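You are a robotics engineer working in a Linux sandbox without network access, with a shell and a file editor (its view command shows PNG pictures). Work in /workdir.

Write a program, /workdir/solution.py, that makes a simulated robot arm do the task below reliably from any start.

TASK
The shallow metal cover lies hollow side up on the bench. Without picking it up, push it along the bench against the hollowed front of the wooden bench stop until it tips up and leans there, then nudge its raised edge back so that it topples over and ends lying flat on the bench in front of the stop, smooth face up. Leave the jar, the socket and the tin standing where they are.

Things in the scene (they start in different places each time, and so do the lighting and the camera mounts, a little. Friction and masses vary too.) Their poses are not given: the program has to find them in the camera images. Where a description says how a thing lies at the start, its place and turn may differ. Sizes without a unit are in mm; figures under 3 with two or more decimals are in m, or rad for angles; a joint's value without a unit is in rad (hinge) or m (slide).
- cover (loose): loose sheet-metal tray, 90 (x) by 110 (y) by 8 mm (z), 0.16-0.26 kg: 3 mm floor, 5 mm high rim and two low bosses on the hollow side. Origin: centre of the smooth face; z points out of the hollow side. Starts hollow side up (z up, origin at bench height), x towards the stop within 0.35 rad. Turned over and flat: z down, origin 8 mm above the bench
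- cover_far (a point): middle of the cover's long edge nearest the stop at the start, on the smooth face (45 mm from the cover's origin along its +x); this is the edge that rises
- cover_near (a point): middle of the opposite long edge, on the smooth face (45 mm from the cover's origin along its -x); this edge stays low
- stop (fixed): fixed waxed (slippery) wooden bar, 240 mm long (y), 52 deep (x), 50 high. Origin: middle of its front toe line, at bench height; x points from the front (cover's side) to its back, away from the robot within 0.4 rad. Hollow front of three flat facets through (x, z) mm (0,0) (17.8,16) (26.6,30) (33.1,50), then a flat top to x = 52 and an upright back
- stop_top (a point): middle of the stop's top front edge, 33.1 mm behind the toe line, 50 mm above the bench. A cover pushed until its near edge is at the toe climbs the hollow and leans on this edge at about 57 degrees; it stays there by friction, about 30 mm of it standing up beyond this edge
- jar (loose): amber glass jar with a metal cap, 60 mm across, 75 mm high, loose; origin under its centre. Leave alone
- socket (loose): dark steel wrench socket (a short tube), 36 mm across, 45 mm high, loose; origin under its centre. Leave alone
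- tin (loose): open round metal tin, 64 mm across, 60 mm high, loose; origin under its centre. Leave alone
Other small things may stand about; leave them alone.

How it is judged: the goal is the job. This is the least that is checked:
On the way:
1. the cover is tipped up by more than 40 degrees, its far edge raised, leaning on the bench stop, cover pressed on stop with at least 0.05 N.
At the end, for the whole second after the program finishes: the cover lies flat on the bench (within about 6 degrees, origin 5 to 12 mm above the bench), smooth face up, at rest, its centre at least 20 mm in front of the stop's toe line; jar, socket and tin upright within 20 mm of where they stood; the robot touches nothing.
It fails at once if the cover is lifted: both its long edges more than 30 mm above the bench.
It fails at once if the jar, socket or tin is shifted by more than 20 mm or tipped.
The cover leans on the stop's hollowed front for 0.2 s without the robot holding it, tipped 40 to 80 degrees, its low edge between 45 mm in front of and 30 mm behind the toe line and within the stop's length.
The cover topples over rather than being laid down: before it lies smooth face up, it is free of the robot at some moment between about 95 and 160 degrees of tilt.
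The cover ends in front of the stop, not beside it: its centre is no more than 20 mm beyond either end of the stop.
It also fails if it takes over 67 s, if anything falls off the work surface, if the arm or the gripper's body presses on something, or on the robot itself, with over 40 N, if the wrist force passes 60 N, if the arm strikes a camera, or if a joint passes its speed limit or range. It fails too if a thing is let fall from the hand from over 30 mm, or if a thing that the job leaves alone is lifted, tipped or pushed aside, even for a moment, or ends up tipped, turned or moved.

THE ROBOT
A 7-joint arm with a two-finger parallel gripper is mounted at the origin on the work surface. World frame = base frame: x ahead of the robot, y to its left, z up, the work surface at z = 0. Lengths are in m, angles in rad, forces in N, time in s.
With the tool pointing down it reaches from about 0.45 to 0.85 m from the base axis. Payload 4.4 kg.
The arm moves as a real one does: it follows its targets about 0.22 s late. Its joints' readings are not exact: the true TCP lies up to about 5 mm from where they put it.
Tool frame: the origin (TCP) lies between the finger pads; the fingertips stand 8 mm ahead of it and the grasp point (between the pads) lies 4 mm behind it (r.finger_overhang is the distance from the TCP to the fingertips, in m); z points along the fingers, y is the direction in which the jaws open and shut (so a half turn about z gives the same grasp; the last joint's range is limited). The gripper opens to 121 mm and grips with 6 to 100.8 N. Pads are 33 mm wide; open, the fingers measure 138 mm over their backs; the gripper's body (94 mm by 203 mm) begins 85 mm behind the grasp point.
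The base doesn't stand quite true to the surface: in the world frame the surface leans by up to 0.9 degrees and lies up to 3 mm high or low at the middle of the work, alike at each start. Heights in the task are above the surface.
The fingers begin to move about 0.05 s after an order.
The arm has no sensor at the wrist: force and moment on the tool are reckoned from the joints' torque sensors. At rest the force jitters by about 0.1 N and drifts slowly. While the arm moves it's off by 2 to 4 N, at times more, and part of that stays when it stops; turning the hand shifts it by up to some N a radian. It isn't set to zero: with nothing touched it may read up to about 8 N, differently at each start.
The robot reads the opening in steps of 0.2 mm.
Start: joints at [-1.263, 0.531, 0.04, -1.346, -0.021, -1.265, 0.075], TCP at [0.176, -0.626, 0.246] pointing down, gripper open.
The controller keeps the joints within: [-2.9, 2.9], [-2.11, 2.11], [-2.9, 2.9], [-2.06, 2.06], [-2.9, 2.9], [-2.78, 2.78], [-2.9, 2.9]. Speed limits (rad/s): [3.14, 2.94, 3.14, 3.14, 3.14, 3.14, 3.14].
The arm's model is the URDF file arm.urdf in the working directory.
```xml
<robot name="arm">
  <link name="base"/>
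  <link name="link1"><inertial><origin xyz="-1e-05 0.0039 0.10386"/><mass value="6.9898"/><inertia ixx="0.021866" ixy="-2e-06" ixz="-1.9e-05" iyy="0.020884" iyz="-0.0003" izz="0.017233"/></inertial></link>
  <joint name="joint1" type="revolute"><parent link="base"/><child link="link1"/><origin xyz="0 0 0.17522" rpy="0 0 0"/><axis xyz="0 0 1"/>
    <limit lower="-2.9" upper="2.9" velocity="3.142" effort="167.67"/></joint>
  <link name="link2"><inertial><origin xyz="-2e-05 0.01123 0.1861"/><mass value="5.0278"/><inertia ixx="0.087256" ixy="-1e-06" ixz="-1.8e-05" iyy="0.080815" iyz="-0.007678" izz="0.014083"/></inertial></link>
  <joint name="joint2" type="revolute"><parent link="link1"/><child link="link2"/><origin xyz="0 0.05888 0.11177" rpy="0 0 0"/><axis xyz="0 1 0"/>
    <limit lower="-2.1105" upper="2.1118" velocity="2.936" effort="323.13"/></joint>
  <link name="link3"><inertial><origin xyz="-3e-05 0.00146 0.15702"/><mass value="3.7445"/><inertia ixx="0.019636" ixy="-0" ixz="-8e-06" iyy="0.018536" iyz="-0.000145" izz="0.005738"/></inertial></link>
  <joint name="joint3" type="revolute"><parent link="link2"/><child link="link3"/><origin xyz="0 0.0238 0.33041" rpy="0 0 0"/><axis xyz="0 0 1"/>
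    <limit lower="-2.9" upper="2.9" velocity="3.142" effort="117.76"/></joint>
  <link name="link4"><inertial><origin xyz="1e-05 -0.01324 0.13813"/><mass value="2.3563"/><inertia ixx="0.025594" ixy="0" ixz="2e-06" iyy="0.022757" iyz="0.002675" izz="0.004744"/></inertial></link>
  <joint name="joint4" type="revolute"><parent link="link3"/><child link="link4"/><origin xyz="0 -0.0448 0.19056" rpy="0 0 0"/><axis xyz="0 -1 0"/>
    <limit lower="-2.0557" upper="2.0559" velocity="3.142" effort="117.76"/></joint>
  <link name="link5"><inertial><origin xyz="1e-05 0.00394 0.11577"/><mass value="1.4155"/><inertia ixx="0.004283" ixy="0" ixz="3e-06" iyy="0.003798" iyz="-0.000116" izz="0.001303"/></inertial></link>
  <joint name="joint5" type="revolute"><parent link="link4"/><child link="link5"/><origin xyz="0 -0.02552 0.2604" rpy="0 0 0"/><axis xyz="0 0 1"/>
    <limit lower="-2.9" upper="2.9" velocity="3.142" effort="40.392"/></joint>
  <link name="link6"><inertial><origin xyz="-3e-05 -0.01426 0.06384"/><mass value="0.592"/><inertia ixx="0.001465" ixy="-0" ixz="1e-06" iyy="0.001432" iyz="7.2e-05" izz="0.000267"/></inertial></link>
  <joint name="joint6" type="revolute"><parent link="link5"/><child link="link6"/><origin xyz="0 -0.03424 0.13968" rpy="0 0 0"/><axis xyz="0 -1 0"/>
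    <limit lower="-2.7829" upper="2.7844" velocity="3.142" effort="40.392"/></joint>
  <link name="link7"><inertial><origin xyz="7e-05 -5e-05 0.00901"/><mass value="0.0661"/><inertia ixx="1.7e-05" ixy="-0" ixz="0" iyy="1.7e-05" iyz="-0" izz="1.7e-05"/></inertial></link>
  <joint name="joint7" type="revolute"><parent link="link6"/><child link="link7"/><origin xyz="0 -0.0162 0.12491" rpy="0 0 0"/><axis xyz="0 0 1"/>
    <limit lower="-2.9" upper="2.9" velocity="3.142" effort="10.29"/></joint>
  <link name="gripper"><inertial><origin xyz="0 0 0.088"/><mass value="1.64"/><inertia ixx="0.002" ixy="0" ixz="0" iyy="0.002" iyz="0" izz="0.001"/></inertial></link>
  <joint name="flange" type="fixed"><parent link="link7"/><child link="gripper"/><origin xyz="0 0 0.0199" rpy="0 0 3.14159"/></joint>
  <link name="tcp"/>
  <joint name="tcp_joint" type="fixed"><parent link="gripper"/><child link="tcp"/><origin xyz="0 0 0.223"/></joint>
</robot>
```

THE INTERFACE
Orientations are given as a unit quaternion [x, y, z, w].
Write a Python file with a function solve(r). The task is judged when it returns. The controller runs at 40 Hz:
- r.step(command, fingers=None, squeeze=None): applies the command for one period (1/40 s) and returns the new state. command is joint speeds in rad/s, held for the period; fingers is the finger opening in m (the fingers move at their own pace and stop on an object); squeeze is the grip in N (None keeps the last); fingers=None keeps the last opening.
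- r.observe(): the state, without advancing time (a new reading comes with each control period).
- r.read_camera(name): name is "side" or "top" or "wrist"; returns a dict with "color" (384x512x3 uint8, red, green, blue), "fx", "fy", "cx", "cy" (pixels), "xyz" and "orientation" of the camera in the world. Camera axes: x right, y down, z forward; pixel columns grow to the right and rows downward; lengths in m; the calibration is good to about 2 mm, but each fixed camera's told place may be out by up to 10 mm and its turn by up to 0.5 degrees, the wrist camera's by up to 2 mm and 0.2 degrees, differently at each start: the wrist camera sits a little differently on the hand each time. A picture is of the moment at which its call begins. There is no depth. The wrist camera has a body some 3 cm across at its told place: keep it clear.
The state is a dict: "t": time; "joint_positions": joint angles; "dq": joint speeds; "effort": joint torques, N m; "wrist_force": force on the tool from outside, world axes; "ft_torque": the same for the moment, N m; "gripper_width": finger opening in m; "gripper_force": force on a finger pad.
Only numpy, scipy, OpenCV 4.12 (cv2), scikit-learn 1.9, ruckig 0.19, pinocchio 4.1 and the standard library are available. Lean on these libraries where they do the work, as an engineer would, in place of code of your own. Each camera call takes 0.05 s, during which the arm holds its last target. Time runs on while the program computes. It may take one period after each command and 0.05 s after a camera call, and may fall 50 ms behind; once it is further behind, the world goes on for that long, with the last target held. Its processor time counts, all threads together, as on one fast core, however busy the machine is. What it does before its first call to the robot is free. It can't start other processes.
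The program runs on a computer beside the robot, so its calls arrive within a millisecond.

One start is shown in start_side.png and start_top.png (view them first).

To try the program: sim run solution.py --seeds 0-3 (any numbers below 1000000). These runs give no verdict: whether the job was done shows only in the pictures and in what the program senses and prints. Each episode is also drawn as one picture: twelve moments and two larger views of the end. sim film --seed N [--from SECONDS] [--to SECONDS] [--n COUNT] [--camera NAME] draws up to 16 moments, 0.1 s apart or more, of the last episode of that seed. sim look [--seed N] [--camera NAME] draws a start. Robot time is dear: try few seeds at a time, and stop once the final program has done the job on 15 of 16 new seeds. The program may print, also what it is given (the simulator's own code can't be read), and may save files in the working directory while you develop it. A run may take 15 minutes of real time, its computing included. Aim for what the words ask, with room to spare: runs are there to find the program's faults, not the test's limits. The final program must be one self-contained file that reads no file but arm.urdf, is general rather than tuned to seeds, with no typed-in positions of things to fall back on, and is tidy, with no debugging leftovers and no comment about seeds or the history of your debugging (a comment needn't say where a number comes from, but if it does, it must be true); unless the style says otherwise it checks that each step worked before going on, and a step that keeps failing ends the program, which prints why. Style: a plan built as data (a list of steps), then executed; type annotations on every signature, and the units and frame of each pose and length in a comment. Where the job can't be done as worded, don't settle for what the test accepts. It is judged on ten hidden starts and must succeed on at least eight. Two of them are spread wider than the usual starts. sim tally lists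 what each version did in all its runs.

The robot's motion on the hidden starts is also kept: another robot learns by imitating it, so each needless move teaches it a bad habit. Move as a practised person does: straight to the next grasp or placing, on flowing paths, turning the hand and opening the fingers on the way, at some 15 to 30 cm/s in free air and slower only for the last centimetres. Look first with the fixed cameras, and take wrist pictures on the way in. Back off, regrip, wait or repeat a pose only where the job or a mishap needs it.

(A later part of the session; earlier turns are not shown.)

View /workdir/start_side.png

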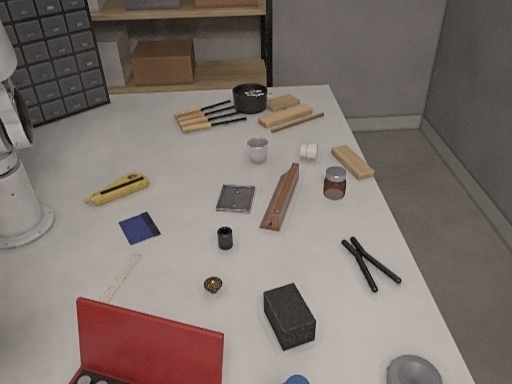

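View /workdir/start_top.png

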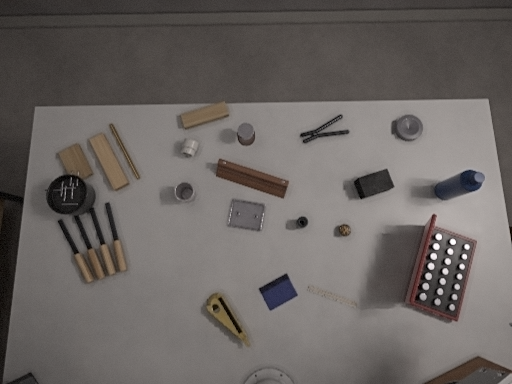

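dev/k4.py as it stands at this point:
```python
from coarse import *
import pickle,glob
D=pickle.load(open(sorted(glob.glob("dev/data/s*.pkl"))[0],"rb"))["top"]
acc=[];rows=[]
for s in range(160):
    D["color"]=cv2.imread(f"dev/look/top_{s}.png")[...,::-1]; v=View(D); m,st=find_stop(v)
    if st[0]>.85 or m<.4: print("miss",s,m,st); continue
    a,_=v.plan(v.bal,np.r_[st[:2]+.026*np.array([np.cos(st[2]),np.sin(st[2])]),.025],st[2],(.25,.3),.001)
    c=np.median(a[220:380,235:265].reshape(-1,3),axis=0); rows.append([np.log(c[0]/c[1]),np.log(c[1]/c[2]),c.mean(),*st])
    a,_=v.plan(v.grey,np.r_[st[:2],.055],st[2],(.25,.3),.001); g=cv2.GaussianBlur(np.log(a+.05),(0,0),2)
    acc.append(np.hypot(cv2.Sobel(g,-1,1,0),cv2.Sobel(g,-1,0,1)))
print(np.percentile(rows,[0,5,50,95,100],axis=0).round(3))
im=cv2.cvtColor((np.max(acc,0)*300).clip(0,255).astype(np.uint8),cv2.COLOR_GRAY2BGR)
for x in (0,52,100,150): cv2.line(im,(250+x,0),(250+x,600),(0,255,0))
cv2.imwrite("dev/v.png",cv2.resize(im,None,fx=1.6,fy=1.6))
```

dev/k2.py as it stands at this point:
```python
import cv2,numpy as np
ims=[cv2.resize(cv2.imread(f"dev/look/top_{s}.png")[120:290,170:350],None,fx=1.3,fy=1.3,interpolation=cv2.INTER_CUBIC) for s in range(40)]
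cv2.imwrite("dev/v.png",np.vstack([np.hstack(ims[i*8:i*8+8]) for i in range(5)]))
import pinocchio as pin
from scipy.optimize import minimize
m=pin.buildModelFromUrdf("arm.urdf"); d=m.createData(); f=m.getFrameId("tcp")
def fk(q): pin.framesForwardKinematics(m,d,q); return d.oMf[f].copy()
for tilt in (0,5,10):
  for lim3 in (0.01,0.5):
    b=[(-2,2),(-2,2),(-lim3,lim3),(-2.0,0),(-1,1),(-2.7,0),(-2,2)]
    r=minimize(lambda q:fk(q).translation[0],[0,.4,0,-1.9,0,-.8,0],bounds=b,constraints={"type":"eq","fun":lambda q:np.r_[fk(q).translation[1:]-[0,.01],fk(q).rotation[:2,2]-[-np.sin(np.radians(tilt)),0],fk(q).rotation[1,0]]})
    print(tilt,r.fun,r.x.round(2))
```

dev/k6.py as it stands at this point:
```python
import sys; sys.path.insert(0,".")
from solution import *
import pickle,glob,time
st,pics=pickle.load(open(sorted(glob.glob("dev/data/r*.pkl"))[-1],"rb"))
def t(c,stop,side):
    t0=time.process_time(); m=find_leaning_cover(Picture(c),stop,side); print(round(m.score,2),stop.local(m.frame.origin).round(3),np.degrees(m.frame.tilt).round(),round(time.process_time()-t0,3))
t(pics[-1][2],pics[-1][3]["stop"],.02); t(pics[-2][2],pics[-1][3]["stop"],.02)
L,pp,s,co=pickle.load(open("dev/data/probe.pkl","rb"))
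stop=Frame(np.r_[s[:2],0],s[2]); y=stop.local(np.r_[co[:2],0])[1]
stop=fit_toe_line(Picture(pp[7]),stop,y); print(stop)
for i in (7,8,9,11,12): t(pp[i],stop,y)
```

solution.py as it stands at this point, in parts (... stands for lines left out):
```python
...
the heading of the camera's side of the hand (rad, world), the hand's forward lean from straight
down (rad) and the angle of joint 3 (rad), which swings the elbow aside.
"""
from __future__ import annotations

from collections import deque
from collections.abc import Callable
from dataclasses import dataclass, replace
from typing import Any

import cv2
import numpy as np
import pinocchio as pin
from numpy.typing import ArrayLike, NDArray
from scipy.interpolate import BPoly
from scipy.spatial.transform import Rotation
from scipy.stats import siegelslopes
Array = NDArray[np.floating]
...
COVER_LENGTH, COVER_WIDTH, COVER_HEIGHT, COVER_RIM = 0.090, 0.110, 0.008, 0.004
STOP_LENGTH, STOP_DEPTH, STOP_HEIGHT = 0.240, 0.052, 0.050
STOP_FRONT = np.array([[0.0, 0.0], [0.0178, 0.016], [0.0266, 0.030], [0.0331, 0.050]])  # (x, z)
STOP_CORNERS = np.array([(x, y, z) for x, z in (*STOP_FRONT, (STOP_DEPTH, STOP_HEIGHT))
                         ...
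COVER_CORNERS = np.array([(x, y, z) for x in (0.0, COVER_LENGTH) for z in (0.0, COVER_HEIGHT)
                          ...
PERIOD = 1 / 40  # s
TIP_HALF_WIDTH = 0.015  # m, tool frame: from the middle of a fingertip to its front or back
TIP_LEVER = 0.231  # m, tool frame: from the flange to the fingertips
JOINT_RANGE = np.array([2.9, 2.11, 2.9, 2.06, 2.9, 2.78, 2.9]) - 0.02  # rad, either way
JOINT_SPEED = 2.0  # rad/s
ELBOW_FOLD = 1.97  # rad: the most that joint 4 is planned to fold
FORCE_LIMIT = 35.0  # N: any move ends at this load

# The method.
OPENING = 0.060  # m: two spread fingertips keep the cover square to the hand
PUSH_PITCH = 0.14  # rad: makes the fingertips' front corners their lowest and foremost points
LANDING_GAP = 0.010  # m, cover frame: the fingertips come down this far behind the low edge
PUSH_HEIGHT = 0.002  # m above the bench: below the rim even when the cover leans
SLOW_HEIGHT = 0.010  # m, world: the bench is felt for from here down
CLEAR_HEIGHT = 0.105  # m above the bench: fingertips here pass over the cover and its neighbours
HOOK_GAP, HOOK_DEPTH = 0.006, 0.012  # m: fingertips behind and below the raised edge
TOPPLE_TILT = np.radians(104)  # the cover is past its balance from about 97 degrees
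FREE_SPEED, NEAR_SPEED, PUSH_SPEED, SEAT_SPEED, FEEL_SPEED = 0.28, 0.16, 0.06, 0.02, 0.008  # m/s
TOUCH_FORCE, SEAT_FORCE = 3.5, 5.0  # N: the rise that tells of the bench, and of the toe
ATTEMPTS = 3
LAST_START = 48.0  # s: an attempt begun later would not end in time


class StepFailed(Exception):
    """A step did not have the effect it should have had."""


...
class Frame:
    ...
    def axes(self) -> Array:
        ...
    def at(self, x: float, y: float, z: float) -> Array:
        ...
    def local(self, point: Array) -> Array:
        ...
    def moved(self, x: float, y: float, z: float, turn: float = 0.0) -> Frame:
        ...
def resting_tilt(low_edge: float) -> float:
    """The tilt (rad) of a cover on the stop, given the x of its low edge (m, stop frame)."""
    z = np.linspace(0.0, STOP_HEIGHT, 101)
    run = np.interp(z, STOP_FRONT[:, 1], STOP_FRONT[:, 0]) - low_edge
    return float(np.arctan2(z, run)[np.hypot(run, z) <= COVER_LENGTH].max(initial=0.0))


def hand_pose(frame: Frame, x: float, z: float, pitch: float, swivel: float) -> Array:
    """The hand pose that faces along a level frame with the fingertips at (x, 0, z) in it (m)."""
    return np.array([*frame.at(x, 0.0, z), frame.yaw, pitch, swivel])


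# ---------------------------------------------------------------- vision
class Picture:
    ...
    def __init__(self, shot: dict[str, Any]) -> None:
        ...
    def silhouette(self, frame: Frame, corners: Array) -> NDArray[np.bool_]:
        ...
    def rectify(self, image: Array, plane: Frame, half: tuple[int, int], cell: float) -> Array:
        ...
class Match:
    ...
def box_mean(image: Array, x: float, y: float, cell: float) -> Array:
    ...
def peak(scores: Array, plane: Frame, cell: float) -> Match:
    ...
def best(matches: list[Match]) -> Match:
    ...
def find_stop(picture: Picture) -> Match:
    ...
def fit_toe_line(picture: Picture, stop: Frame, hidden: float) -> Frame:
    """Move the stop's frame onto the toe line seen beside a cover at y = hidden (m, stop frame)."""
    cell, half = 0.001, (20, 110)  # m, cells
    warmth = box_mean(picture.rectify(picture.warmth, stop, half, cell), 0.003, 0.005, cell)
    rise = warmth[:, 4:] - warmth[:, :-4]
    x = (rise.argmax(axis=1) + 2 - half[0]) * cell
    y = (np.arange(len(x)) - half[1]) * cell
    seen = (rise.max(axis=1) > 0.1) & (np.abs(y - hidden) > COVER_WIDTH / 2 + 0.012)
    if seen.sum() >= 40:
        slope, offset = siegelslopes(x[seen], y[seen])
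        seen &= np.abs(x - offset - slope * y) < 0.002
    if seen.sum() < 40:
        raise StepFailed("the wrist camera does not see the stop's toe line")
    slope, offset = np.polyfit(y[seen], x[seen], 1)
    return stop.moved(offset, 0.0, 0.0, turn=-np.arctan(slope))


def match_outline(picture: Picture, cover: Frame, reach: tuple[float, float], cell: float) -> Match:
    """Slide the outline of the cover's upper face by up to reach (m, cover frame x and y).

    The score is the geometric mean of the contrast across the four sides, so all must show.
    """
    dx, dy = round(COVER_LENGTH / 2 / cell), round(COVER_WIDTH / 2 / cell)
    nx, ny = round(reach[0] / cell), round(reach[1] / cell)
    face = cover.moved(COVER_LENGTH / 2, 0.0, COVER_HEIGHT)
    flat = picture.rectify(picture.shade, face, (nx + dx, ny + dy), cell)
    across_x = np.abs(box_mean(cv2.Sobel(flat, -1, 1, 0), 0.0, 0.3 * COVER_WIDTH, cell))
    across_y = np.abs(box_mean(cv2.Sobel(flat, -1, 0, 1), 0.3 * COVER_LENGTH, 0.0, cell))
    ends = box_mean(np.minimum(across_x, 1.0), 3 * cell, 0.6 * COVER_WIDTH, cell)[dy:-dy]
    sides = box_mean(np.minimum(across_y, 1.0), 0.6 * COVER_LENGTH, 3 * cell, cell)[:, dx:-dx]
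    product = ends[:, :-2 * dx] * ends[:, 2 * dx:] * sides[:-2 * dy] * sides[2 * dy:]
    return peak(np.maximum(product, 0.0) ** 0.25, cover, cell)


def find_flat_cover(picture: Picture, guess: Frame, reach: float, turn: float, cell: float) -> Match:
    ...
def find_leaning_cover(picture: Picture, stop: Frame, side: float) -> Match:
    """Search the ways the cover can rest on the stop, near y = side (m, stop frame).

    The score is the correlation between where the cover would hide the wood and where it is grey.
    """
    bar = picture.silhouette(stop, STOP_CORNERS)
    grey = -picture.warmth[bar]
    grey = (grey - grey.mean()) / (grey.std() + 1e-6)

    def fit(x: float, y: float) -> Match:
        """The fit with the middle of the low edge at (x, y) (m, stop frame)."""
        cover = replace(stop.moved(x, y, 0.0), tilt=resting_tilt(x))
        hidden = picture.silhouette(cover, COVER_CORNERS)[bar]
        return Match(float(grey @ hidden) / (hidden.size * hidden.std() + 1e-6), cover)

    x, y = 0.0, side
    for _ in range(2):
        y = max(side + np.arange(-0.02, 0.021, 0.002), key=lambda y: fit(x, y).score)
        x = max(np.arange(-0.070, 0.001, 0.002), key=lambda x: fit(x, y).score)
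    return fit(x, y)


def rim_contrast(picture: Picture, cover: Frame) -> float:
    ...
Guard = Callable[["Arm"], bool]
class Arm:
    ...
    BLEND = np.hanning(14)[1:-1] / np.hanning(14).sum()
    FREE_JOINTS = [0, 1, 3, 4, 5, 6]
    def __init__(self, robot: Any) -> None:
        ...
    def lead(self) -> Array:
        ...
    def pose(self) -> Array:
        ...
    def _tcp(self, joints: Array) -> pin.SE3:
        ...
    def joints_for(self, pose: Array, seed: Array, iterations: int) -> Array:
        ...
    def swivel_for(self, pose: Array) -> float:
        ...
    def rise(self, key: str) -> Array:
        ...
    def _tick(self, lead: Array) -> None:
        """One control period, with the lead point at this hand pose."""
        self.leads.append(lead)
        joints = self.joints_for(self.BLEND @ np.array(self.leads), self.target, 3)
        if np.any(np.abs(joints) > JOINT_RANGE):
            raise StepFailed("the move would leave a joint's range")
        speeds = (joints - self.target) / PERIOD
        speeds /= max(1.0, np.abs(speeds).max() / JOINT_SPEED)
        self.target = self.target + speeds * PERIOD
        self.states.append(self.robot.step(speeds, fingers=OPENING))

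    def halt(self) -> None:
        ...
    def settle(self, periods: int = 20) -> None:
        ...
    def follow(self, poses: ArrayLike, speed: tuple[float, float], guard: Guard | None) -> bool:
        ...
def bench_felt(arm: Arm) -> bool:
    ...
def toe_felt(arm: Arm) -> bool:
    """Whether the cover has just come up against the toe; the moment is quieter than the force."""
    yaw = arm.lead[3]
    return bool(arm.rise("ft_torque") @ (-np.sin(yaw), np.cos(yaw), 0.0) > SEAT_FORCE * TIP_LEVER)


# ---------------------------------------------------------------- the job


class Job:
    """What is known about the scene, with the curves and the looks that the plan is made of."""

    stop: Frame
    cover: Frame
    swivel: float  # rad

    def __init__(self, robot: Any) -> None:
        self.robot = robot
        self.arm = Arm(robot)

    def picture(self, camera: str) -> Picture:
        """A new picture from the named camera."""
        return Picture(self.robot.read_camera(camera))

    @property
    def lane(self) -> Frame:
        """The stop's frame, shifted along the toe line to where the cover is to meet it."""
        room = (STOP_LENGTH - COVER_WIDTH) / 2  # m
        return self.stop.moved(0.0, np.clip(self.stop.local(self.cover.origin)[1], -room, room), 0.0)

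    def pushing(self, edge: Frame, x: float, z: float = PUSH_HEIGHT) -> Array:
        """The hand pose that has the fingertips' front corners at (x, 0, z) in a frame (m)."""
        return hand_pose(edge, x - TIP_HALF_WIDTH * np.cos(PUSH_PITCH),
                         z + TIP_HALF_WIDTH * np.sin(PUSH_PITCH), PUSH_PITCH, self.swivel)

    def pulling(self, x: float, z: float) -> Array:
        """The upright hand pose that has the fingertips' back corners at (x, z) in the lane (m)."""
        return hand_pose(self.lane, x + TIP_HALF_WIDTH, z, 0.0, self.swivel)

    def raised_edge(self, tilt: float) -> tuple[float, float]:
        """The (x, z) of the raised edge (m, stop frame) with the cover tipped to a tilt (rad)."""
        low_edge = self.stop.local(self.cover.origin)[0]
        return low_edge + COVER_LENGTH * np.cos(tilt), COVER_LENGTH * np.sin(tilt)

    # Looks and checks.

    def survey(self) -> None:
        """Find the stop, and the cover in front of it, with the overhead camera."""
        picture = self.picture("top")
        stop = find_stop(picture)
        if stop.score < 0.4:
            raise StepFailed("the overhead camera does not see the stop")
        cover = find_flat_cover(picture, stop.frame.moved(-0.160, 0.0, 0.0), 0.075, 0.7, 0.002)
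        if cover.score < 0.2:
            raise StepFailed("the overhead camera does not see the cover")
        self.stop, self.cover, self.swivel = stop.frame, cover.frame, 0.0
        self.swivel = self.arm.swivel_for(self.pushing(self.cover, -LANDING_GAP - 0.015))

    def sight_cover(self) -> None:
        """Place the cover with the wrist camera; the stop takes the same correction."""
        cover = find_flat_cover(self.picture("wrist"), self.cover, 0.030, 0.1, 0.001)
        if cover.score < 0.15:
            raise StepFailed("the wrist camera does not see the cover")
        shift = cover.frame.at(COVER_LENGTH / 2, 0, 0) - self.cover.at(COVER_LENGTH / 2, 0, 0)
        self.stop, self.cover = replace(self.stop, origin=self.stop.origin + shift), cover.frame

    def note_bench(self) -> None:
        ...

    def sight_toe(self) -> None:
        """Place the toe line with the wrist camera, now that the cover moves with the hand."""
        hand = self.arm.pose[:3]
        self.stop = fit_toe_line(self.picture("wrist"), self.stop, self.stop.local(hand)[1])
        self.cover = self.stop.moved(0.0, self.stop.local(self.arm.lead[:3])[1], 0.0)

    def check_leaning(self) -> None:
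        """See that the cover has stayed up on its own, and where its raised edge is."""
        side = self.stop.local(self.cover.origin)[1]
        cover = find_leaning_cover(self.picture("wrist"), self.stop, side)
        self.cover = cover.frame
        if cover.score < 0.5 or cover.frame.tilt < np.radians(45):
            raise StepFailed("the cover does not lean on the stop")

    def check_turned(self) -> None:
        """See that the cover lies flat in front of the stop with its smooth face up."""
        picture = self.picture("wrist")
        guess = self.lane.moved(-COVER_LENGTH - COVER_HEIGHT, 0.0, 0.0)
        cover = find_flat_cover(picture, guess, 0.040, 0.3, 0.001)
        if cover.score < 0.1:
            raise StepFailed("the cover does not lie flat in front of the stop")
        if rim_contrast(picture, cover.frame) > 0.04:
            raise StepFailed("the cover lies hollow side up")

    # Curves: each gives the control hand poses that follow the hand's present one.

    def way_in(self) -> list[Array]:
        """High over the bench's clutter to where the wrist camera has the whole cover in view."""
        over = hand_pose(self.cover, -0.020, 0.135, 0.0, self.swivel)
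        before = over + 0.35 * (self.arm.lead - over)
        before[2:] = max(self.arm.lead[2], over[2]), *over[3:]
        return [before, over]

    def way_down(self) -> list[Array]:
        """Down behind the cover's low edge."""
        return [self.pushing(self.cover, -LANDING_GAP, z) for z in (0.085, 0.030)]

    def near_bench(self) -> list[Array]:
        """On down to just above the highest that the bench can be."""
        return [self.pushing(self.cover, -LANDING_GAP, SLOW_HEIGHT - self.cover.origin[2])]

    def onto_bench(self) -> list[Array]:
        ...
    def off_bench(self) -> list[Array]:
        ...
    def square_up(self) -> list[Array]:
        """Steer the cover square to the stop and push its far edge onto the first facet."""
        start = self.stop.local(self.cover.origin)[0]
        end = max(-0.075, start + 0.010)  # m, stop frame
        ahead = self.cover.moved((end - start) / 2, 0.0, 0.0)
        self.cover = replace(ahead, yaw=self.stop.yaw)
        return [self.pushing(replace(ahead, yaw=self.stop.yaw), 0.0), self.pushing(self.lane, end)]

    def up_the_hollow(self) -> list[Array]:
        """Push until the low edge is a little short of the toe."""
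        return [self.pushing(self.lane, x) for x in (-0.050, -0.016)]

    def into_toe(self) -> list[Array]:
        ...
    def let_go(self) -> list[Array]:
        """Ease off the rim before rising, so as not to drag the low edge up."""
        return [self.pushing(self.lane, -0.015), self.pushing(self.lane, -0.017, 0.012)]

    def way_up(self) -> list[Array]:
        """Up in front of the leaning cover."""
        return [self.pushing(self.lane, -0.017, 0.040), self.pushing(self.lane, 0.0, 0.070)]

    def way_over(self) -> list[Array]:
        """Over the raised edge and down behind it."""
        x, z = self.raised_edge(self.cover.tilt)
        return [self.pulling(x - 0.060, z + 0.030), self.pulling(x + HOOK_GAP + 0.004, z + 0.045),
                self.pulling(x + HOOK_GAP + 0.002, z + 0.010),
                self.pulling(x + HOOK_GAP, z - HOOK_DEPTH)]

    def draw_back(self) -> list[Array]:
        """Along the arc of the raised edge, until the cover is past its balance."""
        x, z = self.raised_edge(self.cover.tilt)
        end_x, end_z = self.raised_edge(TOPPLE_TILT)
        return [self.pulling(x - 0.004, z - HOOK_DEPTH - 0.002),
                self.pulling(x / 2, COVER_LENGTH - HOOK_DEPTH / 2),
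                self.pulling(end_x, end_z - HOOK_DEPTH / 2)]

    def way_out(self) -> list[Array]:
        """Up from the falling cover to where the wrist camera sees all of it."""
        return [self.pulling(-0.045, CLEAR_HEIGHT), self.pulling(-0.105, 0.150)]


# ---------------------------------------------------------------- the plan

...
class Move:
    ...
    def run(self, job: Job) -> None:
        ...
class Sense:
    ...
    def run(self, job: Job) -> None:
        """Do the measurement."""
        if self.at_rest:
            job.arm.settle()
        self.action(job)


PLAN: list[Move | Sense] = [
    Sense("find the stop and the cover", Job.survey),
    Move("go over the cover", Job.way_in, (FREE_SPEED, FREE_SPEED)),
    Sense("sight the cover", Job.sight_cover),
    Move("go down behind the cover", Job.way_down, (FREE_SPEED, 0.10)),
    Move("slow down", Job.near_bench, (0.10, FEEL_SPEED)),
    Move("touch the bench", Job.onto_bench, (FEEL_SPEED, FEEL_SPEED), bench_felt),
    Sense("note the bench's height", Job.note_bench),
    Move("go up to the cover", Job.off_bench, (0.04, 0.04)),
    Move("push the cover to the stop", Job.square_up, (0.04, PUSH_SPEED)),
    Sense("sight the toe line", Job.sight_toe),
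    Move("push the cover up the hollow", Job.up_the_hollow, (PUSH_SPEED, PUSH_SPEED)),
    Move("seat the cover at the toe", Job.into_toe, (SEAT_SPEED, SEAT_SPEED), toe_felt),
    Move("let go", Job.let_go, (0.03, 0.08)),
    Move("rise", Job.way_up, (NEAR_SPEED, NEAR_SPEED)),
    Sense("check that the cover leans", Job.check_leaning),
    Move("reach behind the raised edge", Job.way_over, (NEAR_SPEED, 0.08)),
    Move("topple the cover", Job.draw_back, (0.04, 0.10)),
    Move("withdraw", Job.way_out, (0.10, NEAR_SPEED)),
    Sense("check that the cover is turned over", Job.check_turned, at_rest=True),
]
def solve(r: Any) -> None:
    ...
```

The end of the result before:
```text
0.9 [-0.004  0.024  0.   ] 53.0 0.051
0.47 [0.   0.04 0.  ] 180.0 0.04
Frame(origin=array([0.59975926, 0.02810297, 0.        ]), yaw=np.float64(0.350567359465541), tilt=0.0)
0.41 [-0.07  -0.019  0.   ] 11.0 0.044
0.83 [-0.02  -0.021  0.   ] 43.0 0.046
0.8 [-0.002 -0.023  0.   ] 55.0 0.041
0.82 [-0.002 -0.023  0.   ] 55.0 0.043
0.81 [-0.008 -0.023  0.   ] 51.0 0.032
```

```bash
cd /workdir; python3 - <<'E'
s=open("solution.py").read()
s=s.replace("z = np.linspace(0.0, STOP_HEIGHT, 101)","z = np.linspace(0.0, STOP_HEIGHT, 101)[1:]")
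s=s.replace("np.arange(-0.070, 0.001, 0.002)","np.linspace(-0.060, 0.0, 21)").replace("np.arange(-0.02, 0.021, 0.002)","np.linspace(-0.018, 0.018, 13)")
a=s.index("    def way_over"); b=s.index("    def way_out")
s=s[:a]+'''    def way_over(self) -> list[Array]:
        """Over the raised edge, as high as that can stand, and down behind it."""
        x, z = raised_edge(0.0, resting_tilt(0.0))
        return [self.pulling(x - 0.060, z + 0.030), self.pulling(x + HOOK_GAP + 0.004, z + 0.045),
                self.pulling(x + HOOK_GAP + 0.002, z + 0.010),
                self.pulling(x + HOOK_GAP, self.hook_height)]

    def draw_back(self) -> list[Array]:
        """Along the arc of the raised edge, until the cover is past its balance."""
        low_edge = self.stop.local(self.cover.origin)[0]
        x, _ = raised_edge(low_edge, self.cover.tilt)
        end_x, end_z = raised_edge(low_edge, TOPPLE_TILT)
        return [self.pulling(x - 0.004, self.hook_height - 0.002),
                self.pulling((x + low_edge) / 2, COVER_LENGTH - HOOK_DEPTH / 2),
                self.pulling(end_x, end_z - HOOK_DEPTH / 2)]

'''+s[b:]
a=s.index("    def raised_edge"); b=s.index("    # Looks and checks")
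s=s[:a]+'''    @property
    def hook_height(self) -> float:
        """The fingertips' height (m, stop frame) behind the raised edge, clear of the stop's top."""
        return max(raised_edge(0.0, self.cover.tilt)[1] - HOOK_DEPTH, STOP_HEIGHT + 0.007)

'''+s[b:]
s=s.replace('''def hand_pose(''','''def raised_edge(low_edge: float, tilt: float) -> tuple[float, float]:
    """The (x, z) of the cover's raised edge, from its low edge's x (m, stop frame) and tilt (rad)."""
    return low_edge + COVER_LENGTH * np.cos(tilt), COVER_LENGTH * np.sin(tilt)


def hand_pose(''')
open("solution.py","w").write(s)
E
sim run dev/logged.py --seeds 2; python3 dev/show.py 1
```

View /workdir/dev/v.png

View /workdir/dev/w.png

```text
seed 2: ran (14.52 s)
  peaks (forces smoothed over 0.04 s; joint_speed as a share of its limit): {'wrist_N': 14.84, 'joint_speed': 0.25}
  printed:
     0.05 find the stop and the  stop [596.2  -3.    0. ] -0.325 cover [-146.3   30.6] -0.3 0 hand [-199.7 -724.1  238.2] 0.839
     2.85 sight the cover        stop [580.   -9.5   0. ] -0.325 cover [-146.    31.7] -0.32 0 hand [-156.   -45.2  166.4] 0.944
     5.28 note the bench's heigh stop [580.   -9.5   1. ] -0.325 cover [-146.    31.7] -0.32 0 hand [-169.1   39.8    2.1]
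     7.03 sight the toe line     stop [578.7  -9.    1. ] -0.329 cover [-0. 20.] 0.0 0 hand [-107.8   21.4    4.2]
     8.88 seat the cover at the  stop [578.7  -9.    1. ] -0.329 cover [-0. 20.] 0.0 0 hand [-20.9  20.2   4.2]
     9.60 check that the cover l stop [578.7  -9.    1. ] -0.329 cover [-3. 26.] 0.0 54 hand [-29.4  19.7  22.5] 0.893
    13.22 check that the cover i stop [578.7  -9.    1. ] -0.329 cover [-3. 26.] 0.0 54 hand [-88.1  26.4 149.7] 0.606 0.011
    The cover lies smooth face up in front of the stop.
seed 2 drawn, picture: /workdir/pics/film_8_2.png
1 run
```

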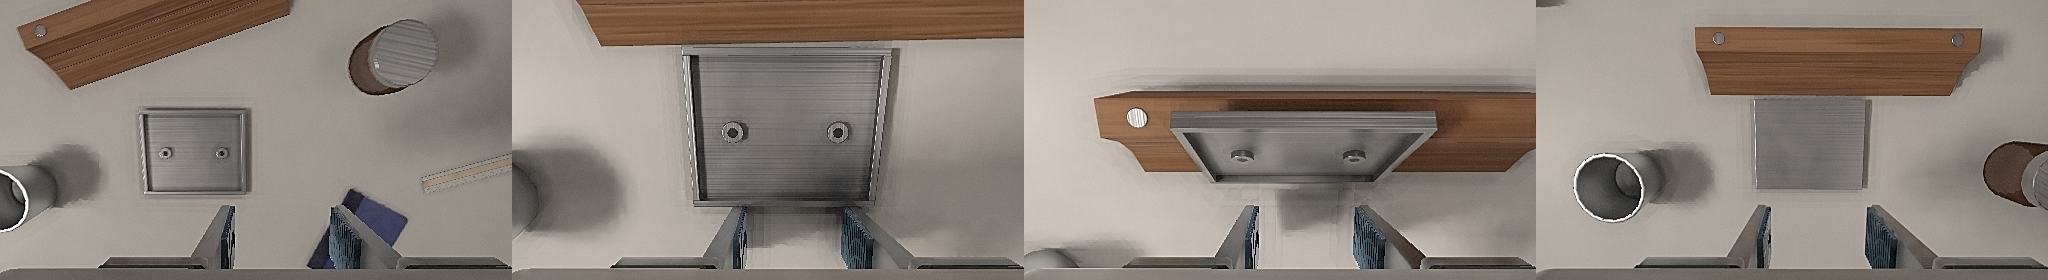

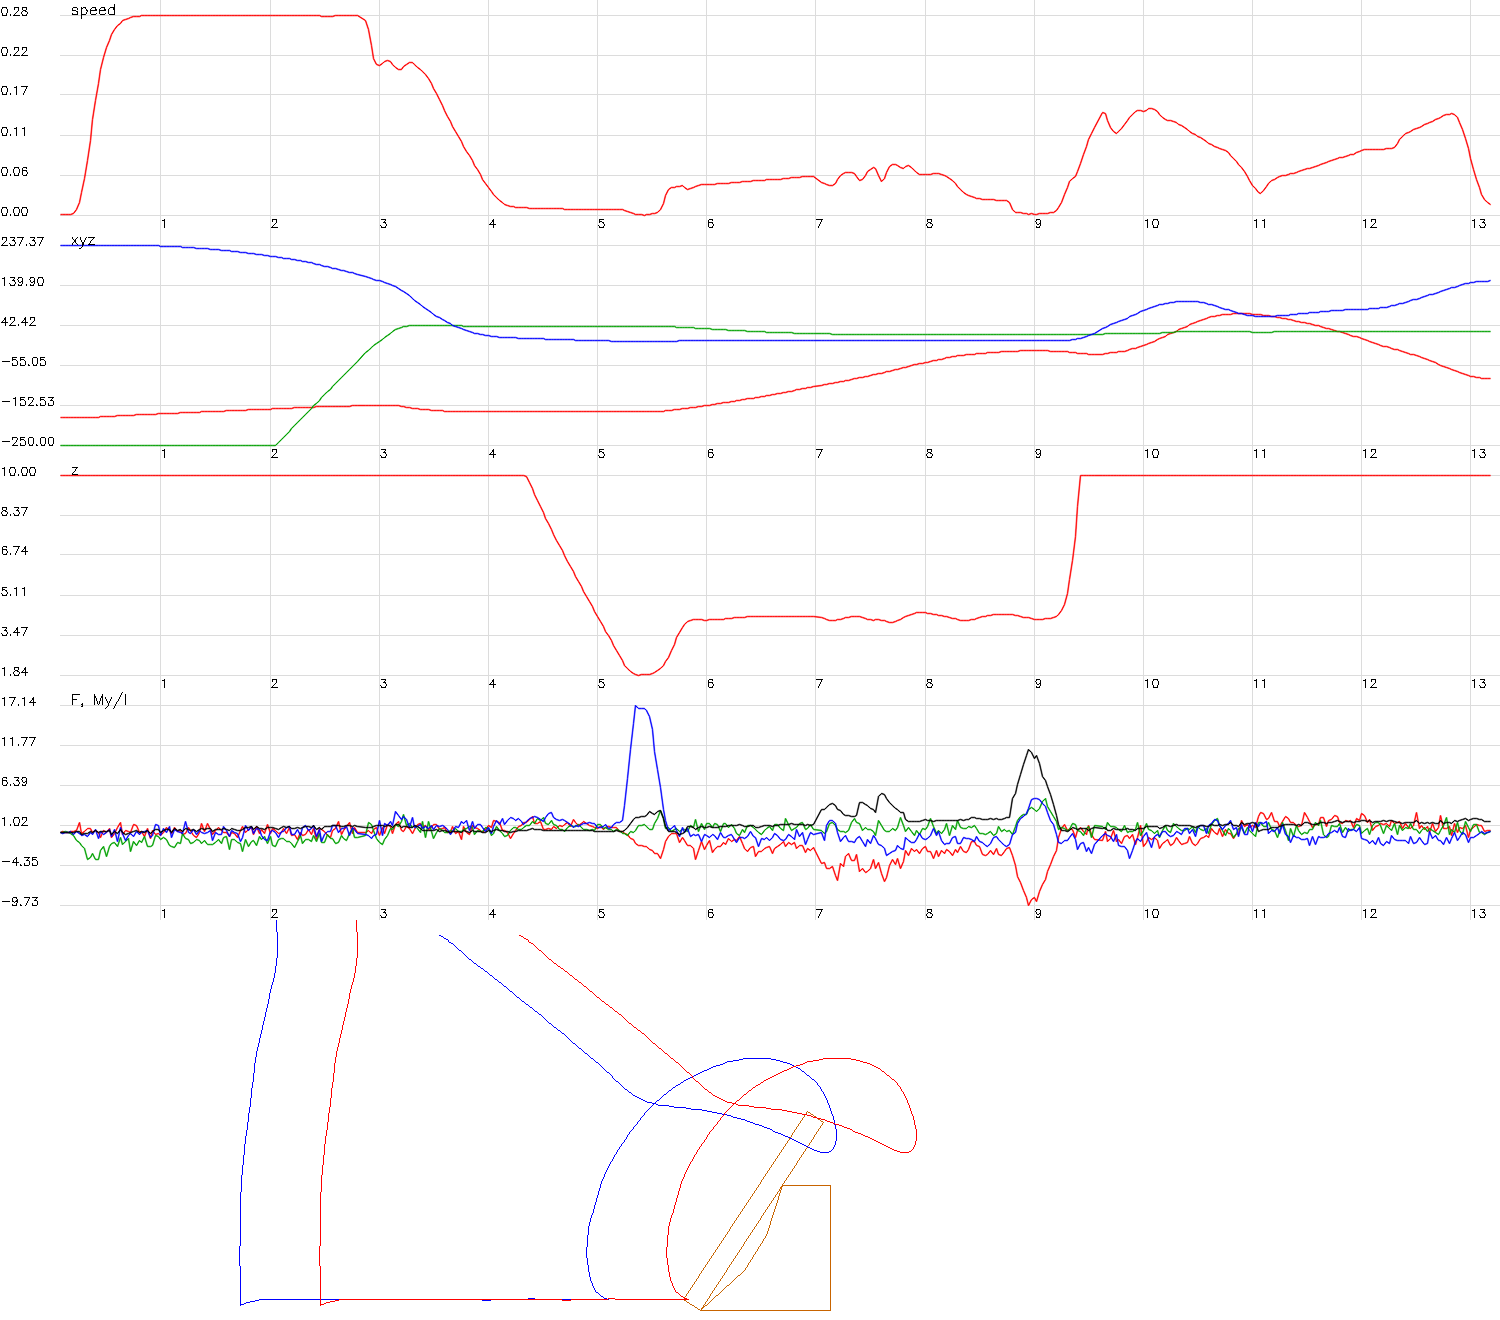

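```bash
cd /workdir; sim film --seed 2 --from 11 --to 12.6 --n 16 --camera side
```

View /workdir/pics/film_8_2.png

```text
picture: /workdir/pics/part_1_2.png
```

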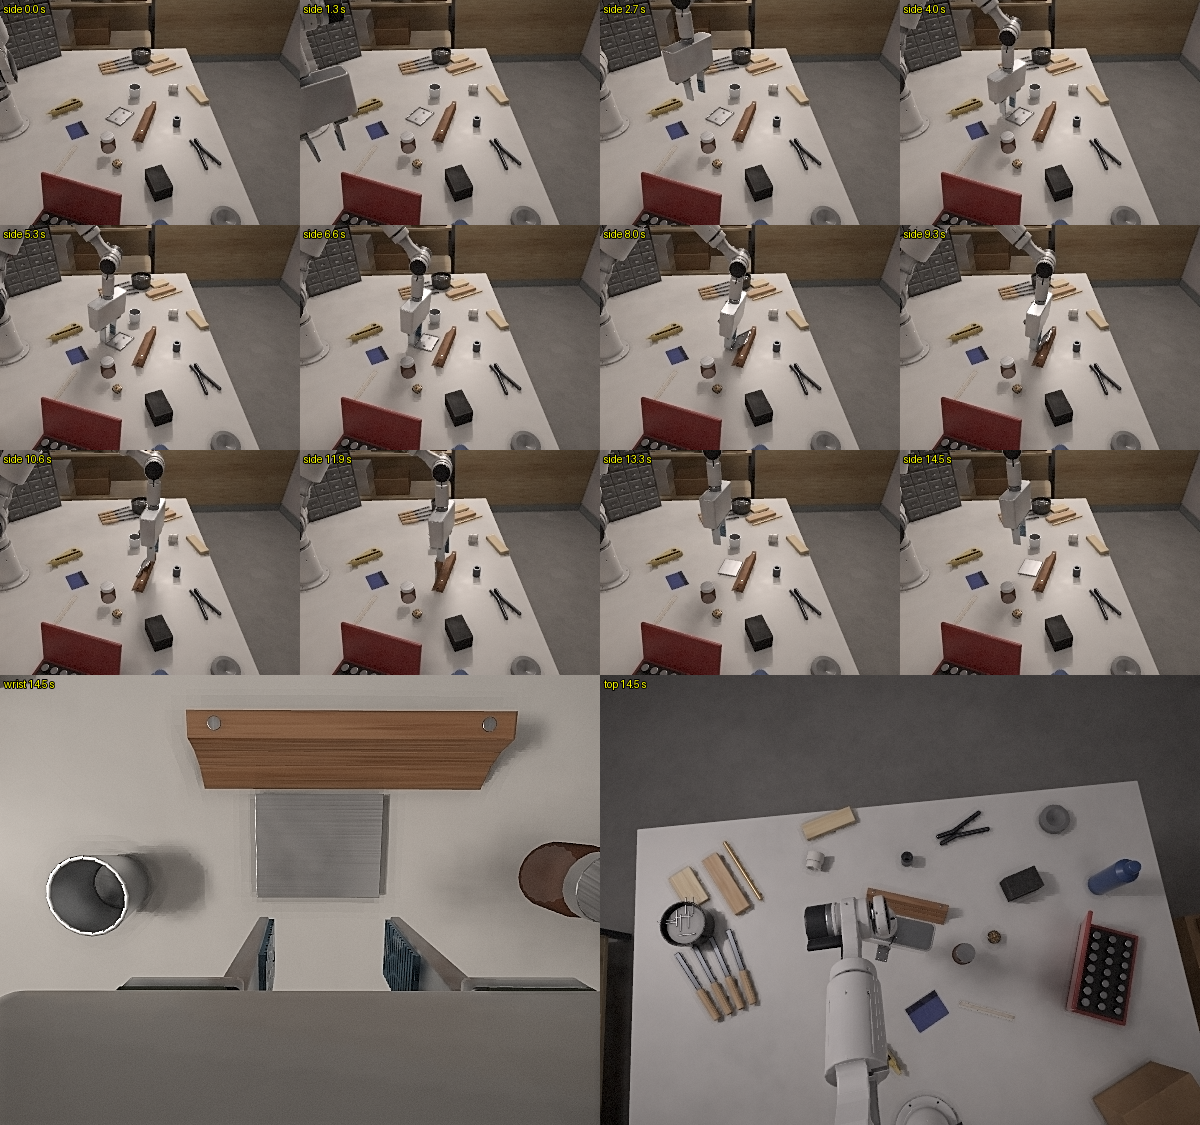

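```bash
cd /workdir; sim film --seed 2 --from 11 --to 12.6 --n 16 --camera wrist
```

View /workdir/pics/part_2_2.png

```text
picture: /workdir/pics/part_2_2.png
```

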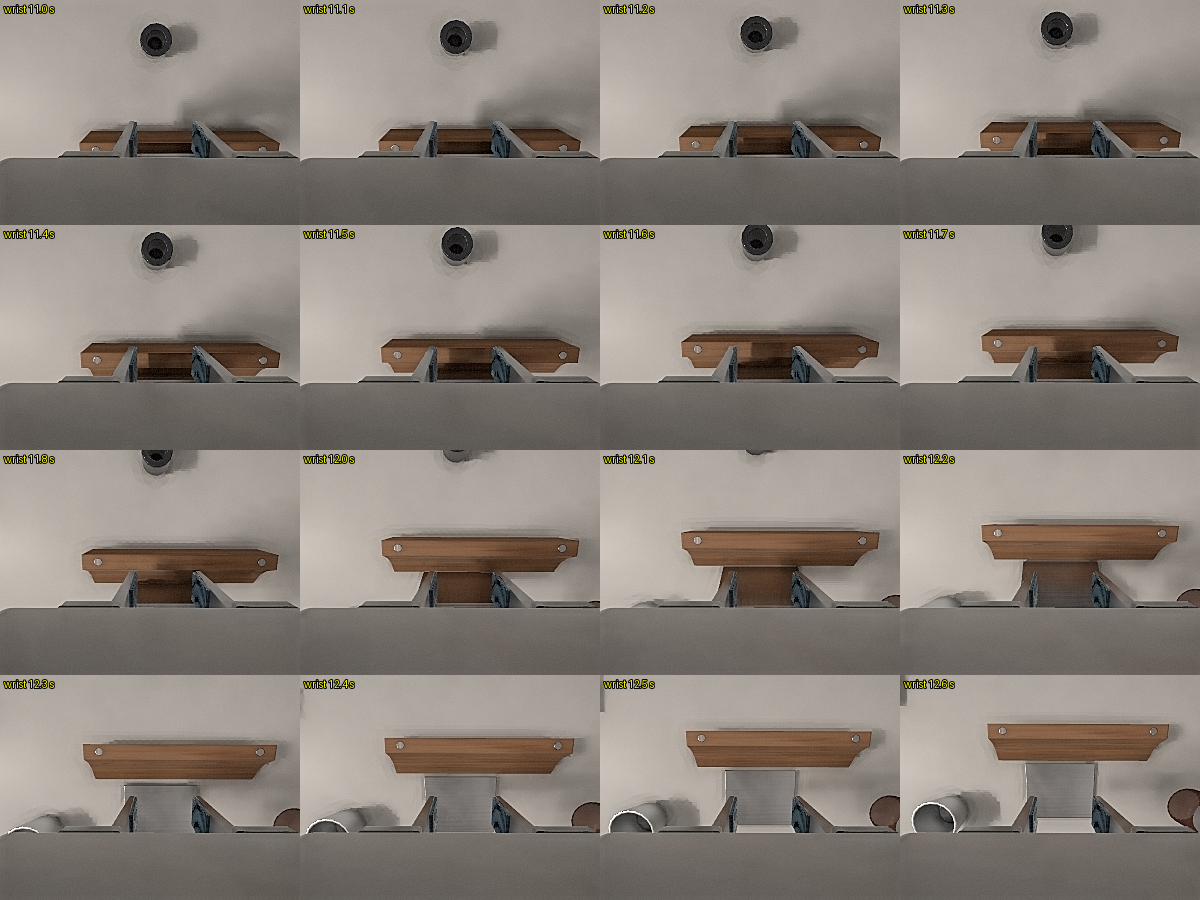

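```bash
cd /workdir; python3 - <<'E'
s=open("solution.py").read()
def rep(a,b):
    global s
    assert s.count(a)==1,a
    s=s.replace(a,b)
rep("from dataclasses import dataclass, replace\n","from dataclasses import dataclass, replace\nfrom enum import Enum\n")
rep("SLOW_HEIGHT = 0.010","SLOW_HEIGHT = 0.008")
rep("HOOK_GAP, HOOK_DEPTH = 0.006, 0.012","HOOK_GAP, HOOK_DEPTH = 0.009, 0.012")
rep("0.28, 0.16, 0.06","0.28, 0.18, 0.06")
rep("ATTEMPTS = 3\nLAST_START = 48.0","""LEAN_TILT = np.radians(45)  # a cover that rests lower than this is pushed again
STOP_SCORE, COVER_SCORE, LEAN_SCORE, RIM_CONTRAST = 0.4, 0.12, 0.6, 0.04  # the least that counts
ATTEMPTS = 3
LAST_START = 48.0""")
rep("cell, half = 0.001, (20, 110)","cell, half = 0.001, (30, 110)")
rep('''    The score is the geometric mean of the contrast across the four sides, so all must show.
''','''    The score is the geometric mean of the contrast across the four sides, so all must show,
    and it is marked down where the inside is not grey.
''')
rep('''    return peak(np.maximum(product, 0.0) ** 0.25, cover, cell)
''','''    warmth = picture.rectify(picture.warmth, face, (nx + dx, ny + dy), cell)
    tint = box_mean(warmth, 0.8 * COVER_LENGTH, 0.8 * COVER_WIDTH, cell)[dy:-dy, dx:-dx]
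    return peak(np.maximum(product, 0.0) ** 0.25 / (1 + (tint / 0.25) ** 2), cover, cell)
''')
rep("np.linspace(-0.060, 0.0, 21)","np.linspace(-0.075, 0.0, 26)")
rep('''        if np.any(np.abs(joints) > JOINT_RANGE):
''','''        if np.any(np.abs(joints) > JOINT_RANGE):
            self.halt()
''')
rep('''class Job:
''','''class Lie(Enum):
    """How the cover was last seen."""

    UNSEEN = "has not been found"
    HOLLOW_UP = "lies hollow side up"
    LEANING = "leans on the stop"
    TURNED = "lies smooth face up in front of the stop"


class Job:
''')
rep('''        self.arm = Arm(robot)
''','''        self.arm = Arm(robot)
        self.lie = Lie.UNSEEN
''')
rep("stop.score < 0.4","stop.score < STOP_SCORE")
rep("0.075, 0.7, 0.002)\n        if cover.score < 0.2:","0.090, 0.7, 0.002)\n        if cover.score < COVER_SCORE:")
rep('''-LANDING_GAP - 0.015))
''','''-LANDING_GAP - 0.025))
        self.lie = Lie.HOLLOW_UP
''')
rep("0.030, 0.1, 0.001)\n        if cover.score < 0.15:","0.035, 0.1, 0.001)\n        if cover.score < COVER_SCORE:")
a=s.index("    def check_leaning"); b=s.index("    # Curves")
s=s[:a]+'''    def check_leaning(self) -> None:
        """See that the cover has stayed up on its own, and where its raised edge is."""
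        side = self.stop.local(self.cover.origin)[1]
        cover = find_leaning_cover(self.picture("wrist"), self.stop, side)
        if cover.score < LEAN_SCORE or cover.frame.tilt < LEAN_TILT:
            raise StepFailed("it has not stayed up on the stop")
        self.cover, self.lie = cover.frame, Lie.LEANING

    def review(self) -> None:
        """See from above how the cover lies now."""
        picture = self.picture("wrist")
        cover = find_leaning_cover(picture, self.stop, self.stop.local(self.cover.origin)[1])
        if cover.score >= LEAN_SCORE:
            if cover.frame.tilt >= LEAN_TILT:
                self.cover, self.lie = cover.frame, Lie.LEANING
            else:
                self.cover, self.lie = replace(cover.frame, tilt=0.0), Lie.HOLLOW_UP
            return
        cover = find_flat_cover(picture, self.lane.moved(self.flat_edge, 0.0, 0.0), 0.060, 0.6, 0.001)
        if cover.score < COVER_SCORE:
            raise StepFailed("the wrist camera does not see the cover")
        self.cover = cover.frame
        self.lie = Lie.HOLLOW_UP if rim_contrast(picture, self.cover) > RIM_CONTRAST else Lie.TURNED

    def check_turned(self) -> None:
        """See that the cover lies flat in front of the stop with its smooth face up."""
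        self.review()
        if self.lie is not Lie.TURNED:
            raise StepFailed(f"it {self.lie.value}")

'''+s[b:]
rep('''    # Looks and checks.
''','''    @property
    def flat_edge(self) -> float:
        """About where the cover's edge nearest the robot is when it lies flat (m, stop frame x)."""
        return min(self.stop.local(self.cover.origin)[0], -COVER_LENGTH - COVER_HEIGHT)

    def overview(self) -> Array:
        """The hand pose from which the wrist camera sees all of the cover, flat or leaning."""
        return hand_pose(self.lane, self.flat_edge + 0.010, 0.145, 0.0, self.swivel)

    # Looks and checks.
''')
rep('''        end = max(-0.075, start + 0.010)  # m, stop frame
        ahead = self.cover.moved((end - start) / 2, 0.0, 0.0)
        self.cover = replace(ahead, yaw=self.stop.yaw)
        return [self.pushing(replace(ahead, yaw=self.stop.yaw), 0.0), self.pushing(self.lane, end)]
''','''        end = max(-0.075, start)  # m, stop frame
        self.cover = replace(self.cover.moved((end - start) / 2, 0.0, 0.0), yaw=self.stop.yaw)
        return [self.pushing(self.cover, 0.0), self.pushing(self.lane, end)]
''')
rep("return [self.pushing(self.lane, x) for x in (-0.050, -0.016)]","return [self.pushing(self.lane, -0.016)]")
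rep("self.pulling(x + HOOK_GAP + 0.004, z + 0.045)","self.pulling(x + HOOK_GAP + 0.008, z + 0.048)")
rep("self.pulling(x + HOOK_GAP + 0.002, z + 0.010)","self.pulling(x + HOOK_GAP + 0.002, z + 0.014)")
rep('''        return [self.pulling(-0.045, CLEAR_HEIGHT), self.pulling(-0.105, 0.150)]
''','''        return [self.pulling(-0.045, CLEAR_HEIGHT), self.overview()]

    def way_clear(self) -> list[Array]:
        """Up from wherever a mishap has left the hand, to look at the cover."""
        above = self.arm.lead.copy()
        above[2] = max(above[2], self.stop.origin[2] + 1.5 * CLEAR_HEIGHT)
        return [above, above, self.overview()]
''')
a=s.index("PLAN: list")
s=s[:a]+'''Step = Move | Sense

APPROACH: list[Step] = [
    Sense("find the stop and the cover", Job.survey),
    Move("go over the cover", Job.way_in, (FREE_SPEED, FREE_SPEED)),
    Sense("sight the cover", Job.sight_cover),
]
TIP_UP: list[Step] = [
    Move("go down behind the cover", Job.way_down, (FREE_SPEED, 0.10)),
    Move("slow down", Job.near_bench, (0.10, FEEL_SPEED)),
    Move("touch the bench", Job.onto_bench, (FEEL_SPEED, FEEL_SPEED), bench_felt),
    Sense("note the bench's height", Job.note_bench),
    Move("go up to the cover", Job.off_bench, (0.04, 0.04)),
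    Move("push the cover to the stop", Job.square_up, (0.04, PUSH_SPEED)),
    Sense("sight the toe line", Job.sight_toe),
    Move("push the cover up the hollow", Job.up_the_hollow, (PUSH_SPEED, PUSH_SPEED)),
    Move("seat the cover at the toe", Job.into_toe, (SEAT_SPEED, SEAT_SPEED), toe_felt),
    Move("let go", Job.let_go, (0.03, 0.08)),
    Move("rise", Job.way_up, (NEAR_SPEED, NEAR_SPEED)),
    Sense("check that the cover leans", Job.check_leaning),
]
TOPPLE: list[Step] = [
    Move("reach behind the raised edge", Job.way_over, (NEAR_SPEED, 0.08)),
    Move("topple the cover", Job.draw_back, (0.04, 0.10)),
    Move("withdraw", Job.way_out, (0.12, NEAR_SPEED)),
    Sense("check that the cover is turned over", Job.check_turned, at_rest=True),
]
REVIEW: list[Step] = [
    Move("draw clear", Job.way_clear, (0.10, NEAR_SPEED)),
    Sense("find the cover again", Job.review, at_rest=True),
]
PLAN: dict[Lie, list[Step]] = {  # what is left to do, by how the cover lies
    Lie.UNSEEN: APPROACH + TIP_UP + TOPPLE,
    Lie.HOLLOW_UP: TIP_UP + TOPPLE,
    Lie.LEANING: TOPPLE,
    Lie.TURNED: [],
}


def execute(steps: list[Step], job: Job) -> bool:
    """Run the steps until one fails, and print why it did. Returns whether they all worked."""
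    for step in steps:
        try:
            step.run(job)
        except StepFailed as failure:
            print(f'The step "{step.name}" failed: {failure}.')
            return False
    return True


def solve(r: Any) -> None:
    """Execute the plan; after a mishap, look at the cover again and go on from how it lies."""
    job = Job(r)
    for _ in range(ATTEMPTS):
        if r.observe()["t"] > LAST_START or execute(PLAN[job.lie], job):
            break
        if job.lie is not Lie.UNSEEN and not execute(REVIEW, job):
            break
    outcome = "Done" if job.lie is Lie.TURNED else "Giving up"
    print(f"{outcome}: as last seen, the cover {job.lie.value}.")
'''
open("solution.py","w").write(s)
E
python3 -m pyflakes solution.py
cat > dev/k7.py <<'E'
import sys; sys.path.insert(0,".")
from solution import *
import pickle,glob,time
D=pickle.load(open(sorted(glob.glob("dev/data/s*.pkl"))[0],"rb"))["top"]
rows=[]
for s in range(160):
    im=cv2.imread(f"dev/look/top_{s}.png")[...,::-1].copy(); D["color"]=im; p=Picture(D); st=find_stop(p)
    co=find_flat_cover(p, st.frame.moved(-0.160, 0.0, 0.0), 0.09, 0.7, 0.002)
    def erase(fr,C):
        m=cv2.dilate(p.silhouette(fr,C).astype(np.uint8),np.ones((9,9),np.uint8)); return Picture(dict(D,color=cv2.inpaint(im,m,3,cv2.INPAINT_TELEA)))
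    s2=find_stop(erase(st.frame,STOP_CORNERS)); c2=find_flat_cover(erase(co.frame,COVER_CORNERS), st.frame.moved(-0.160, 0.0, 0.0), 0.09, 0.7, 0.002)
    rows.append([st.score,s2.score,st.score-s2.score,co.score,c2.score,co.score-c2.score,*st.frame.local(co.frame.at(.045,0,0))[:2]])
np.set_printoptions(suppress=True,linewidth=150); rows=np.array(rows)
print(np.percentile(rows,[0,2,50,98,100],axis=0).round(3)); print(np.argsort(rows[:,2])[:5],np.argsort(rows[:,5])[:5])
E
python3 dev/k7.py
cat > dev/k8.py <<'E'
import sys; sys.path.insert(0,".")
from solution import *
import pickle,glob
for fn in sorted(glob.glob("dev/data/r*.pkl"))[-int(sys.argv[1]):]:
    st,pics=pickle.load(open(fn,"rb")); stop=pics[-1][3]["stop"]; side=stop.local(pics[-1][3]["cover"].origin)[1]; o=""
    for name,cam,c,j,pose in pics[1:]:
        p=Picture(c); l=find_leaning_cover(p,stop,side); f=find_flat_cover(p,stop.moved(-.12,side,0),.06,.6,.001)
        o+=f"| {name[-9:]} lean {l.score:.2f} {np.degrees(l.frame.tilt):.0f} flat {f.score:.2f} rim {rim_contrast(p,f.frame):.3f} "
    print(o,(stop.local(f.frame.at(.045,0,0))*1e3).round())
E
python3 dev/k8.py 1
```

```text
[[ 0.617  0.193  0.31   0.336  0.041  0.253 -0.129 -0.046]
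 [ 0.726  0.201  0.419  0.394  0.053  0.284 -0.126 -0.041]
 [ 0.821  0.277  0.545  0.57   0.084  0.48  -0.104  0.002]
 [ 0.894  0.334  0.641  0.781  0.146  0.689 -0.084  0.041]
 [ 0.905  0.362  0.664  0.88   0.251  0.791 -0.083  0.044]]
[ 71 101  66 145 118] [  8 152  90  71  47]
| the cover lean 0.07 56 flat 0.91 rim 0.206 |  toe line lean 0.01 8 flat 0.75 rim 0.363 | ver leans lean 0.89 54 flat 0.30 rim 0.050 | rned over lean -0.06 56 flat 0.60 rim 0.011  [-49.  24.   0.]
```

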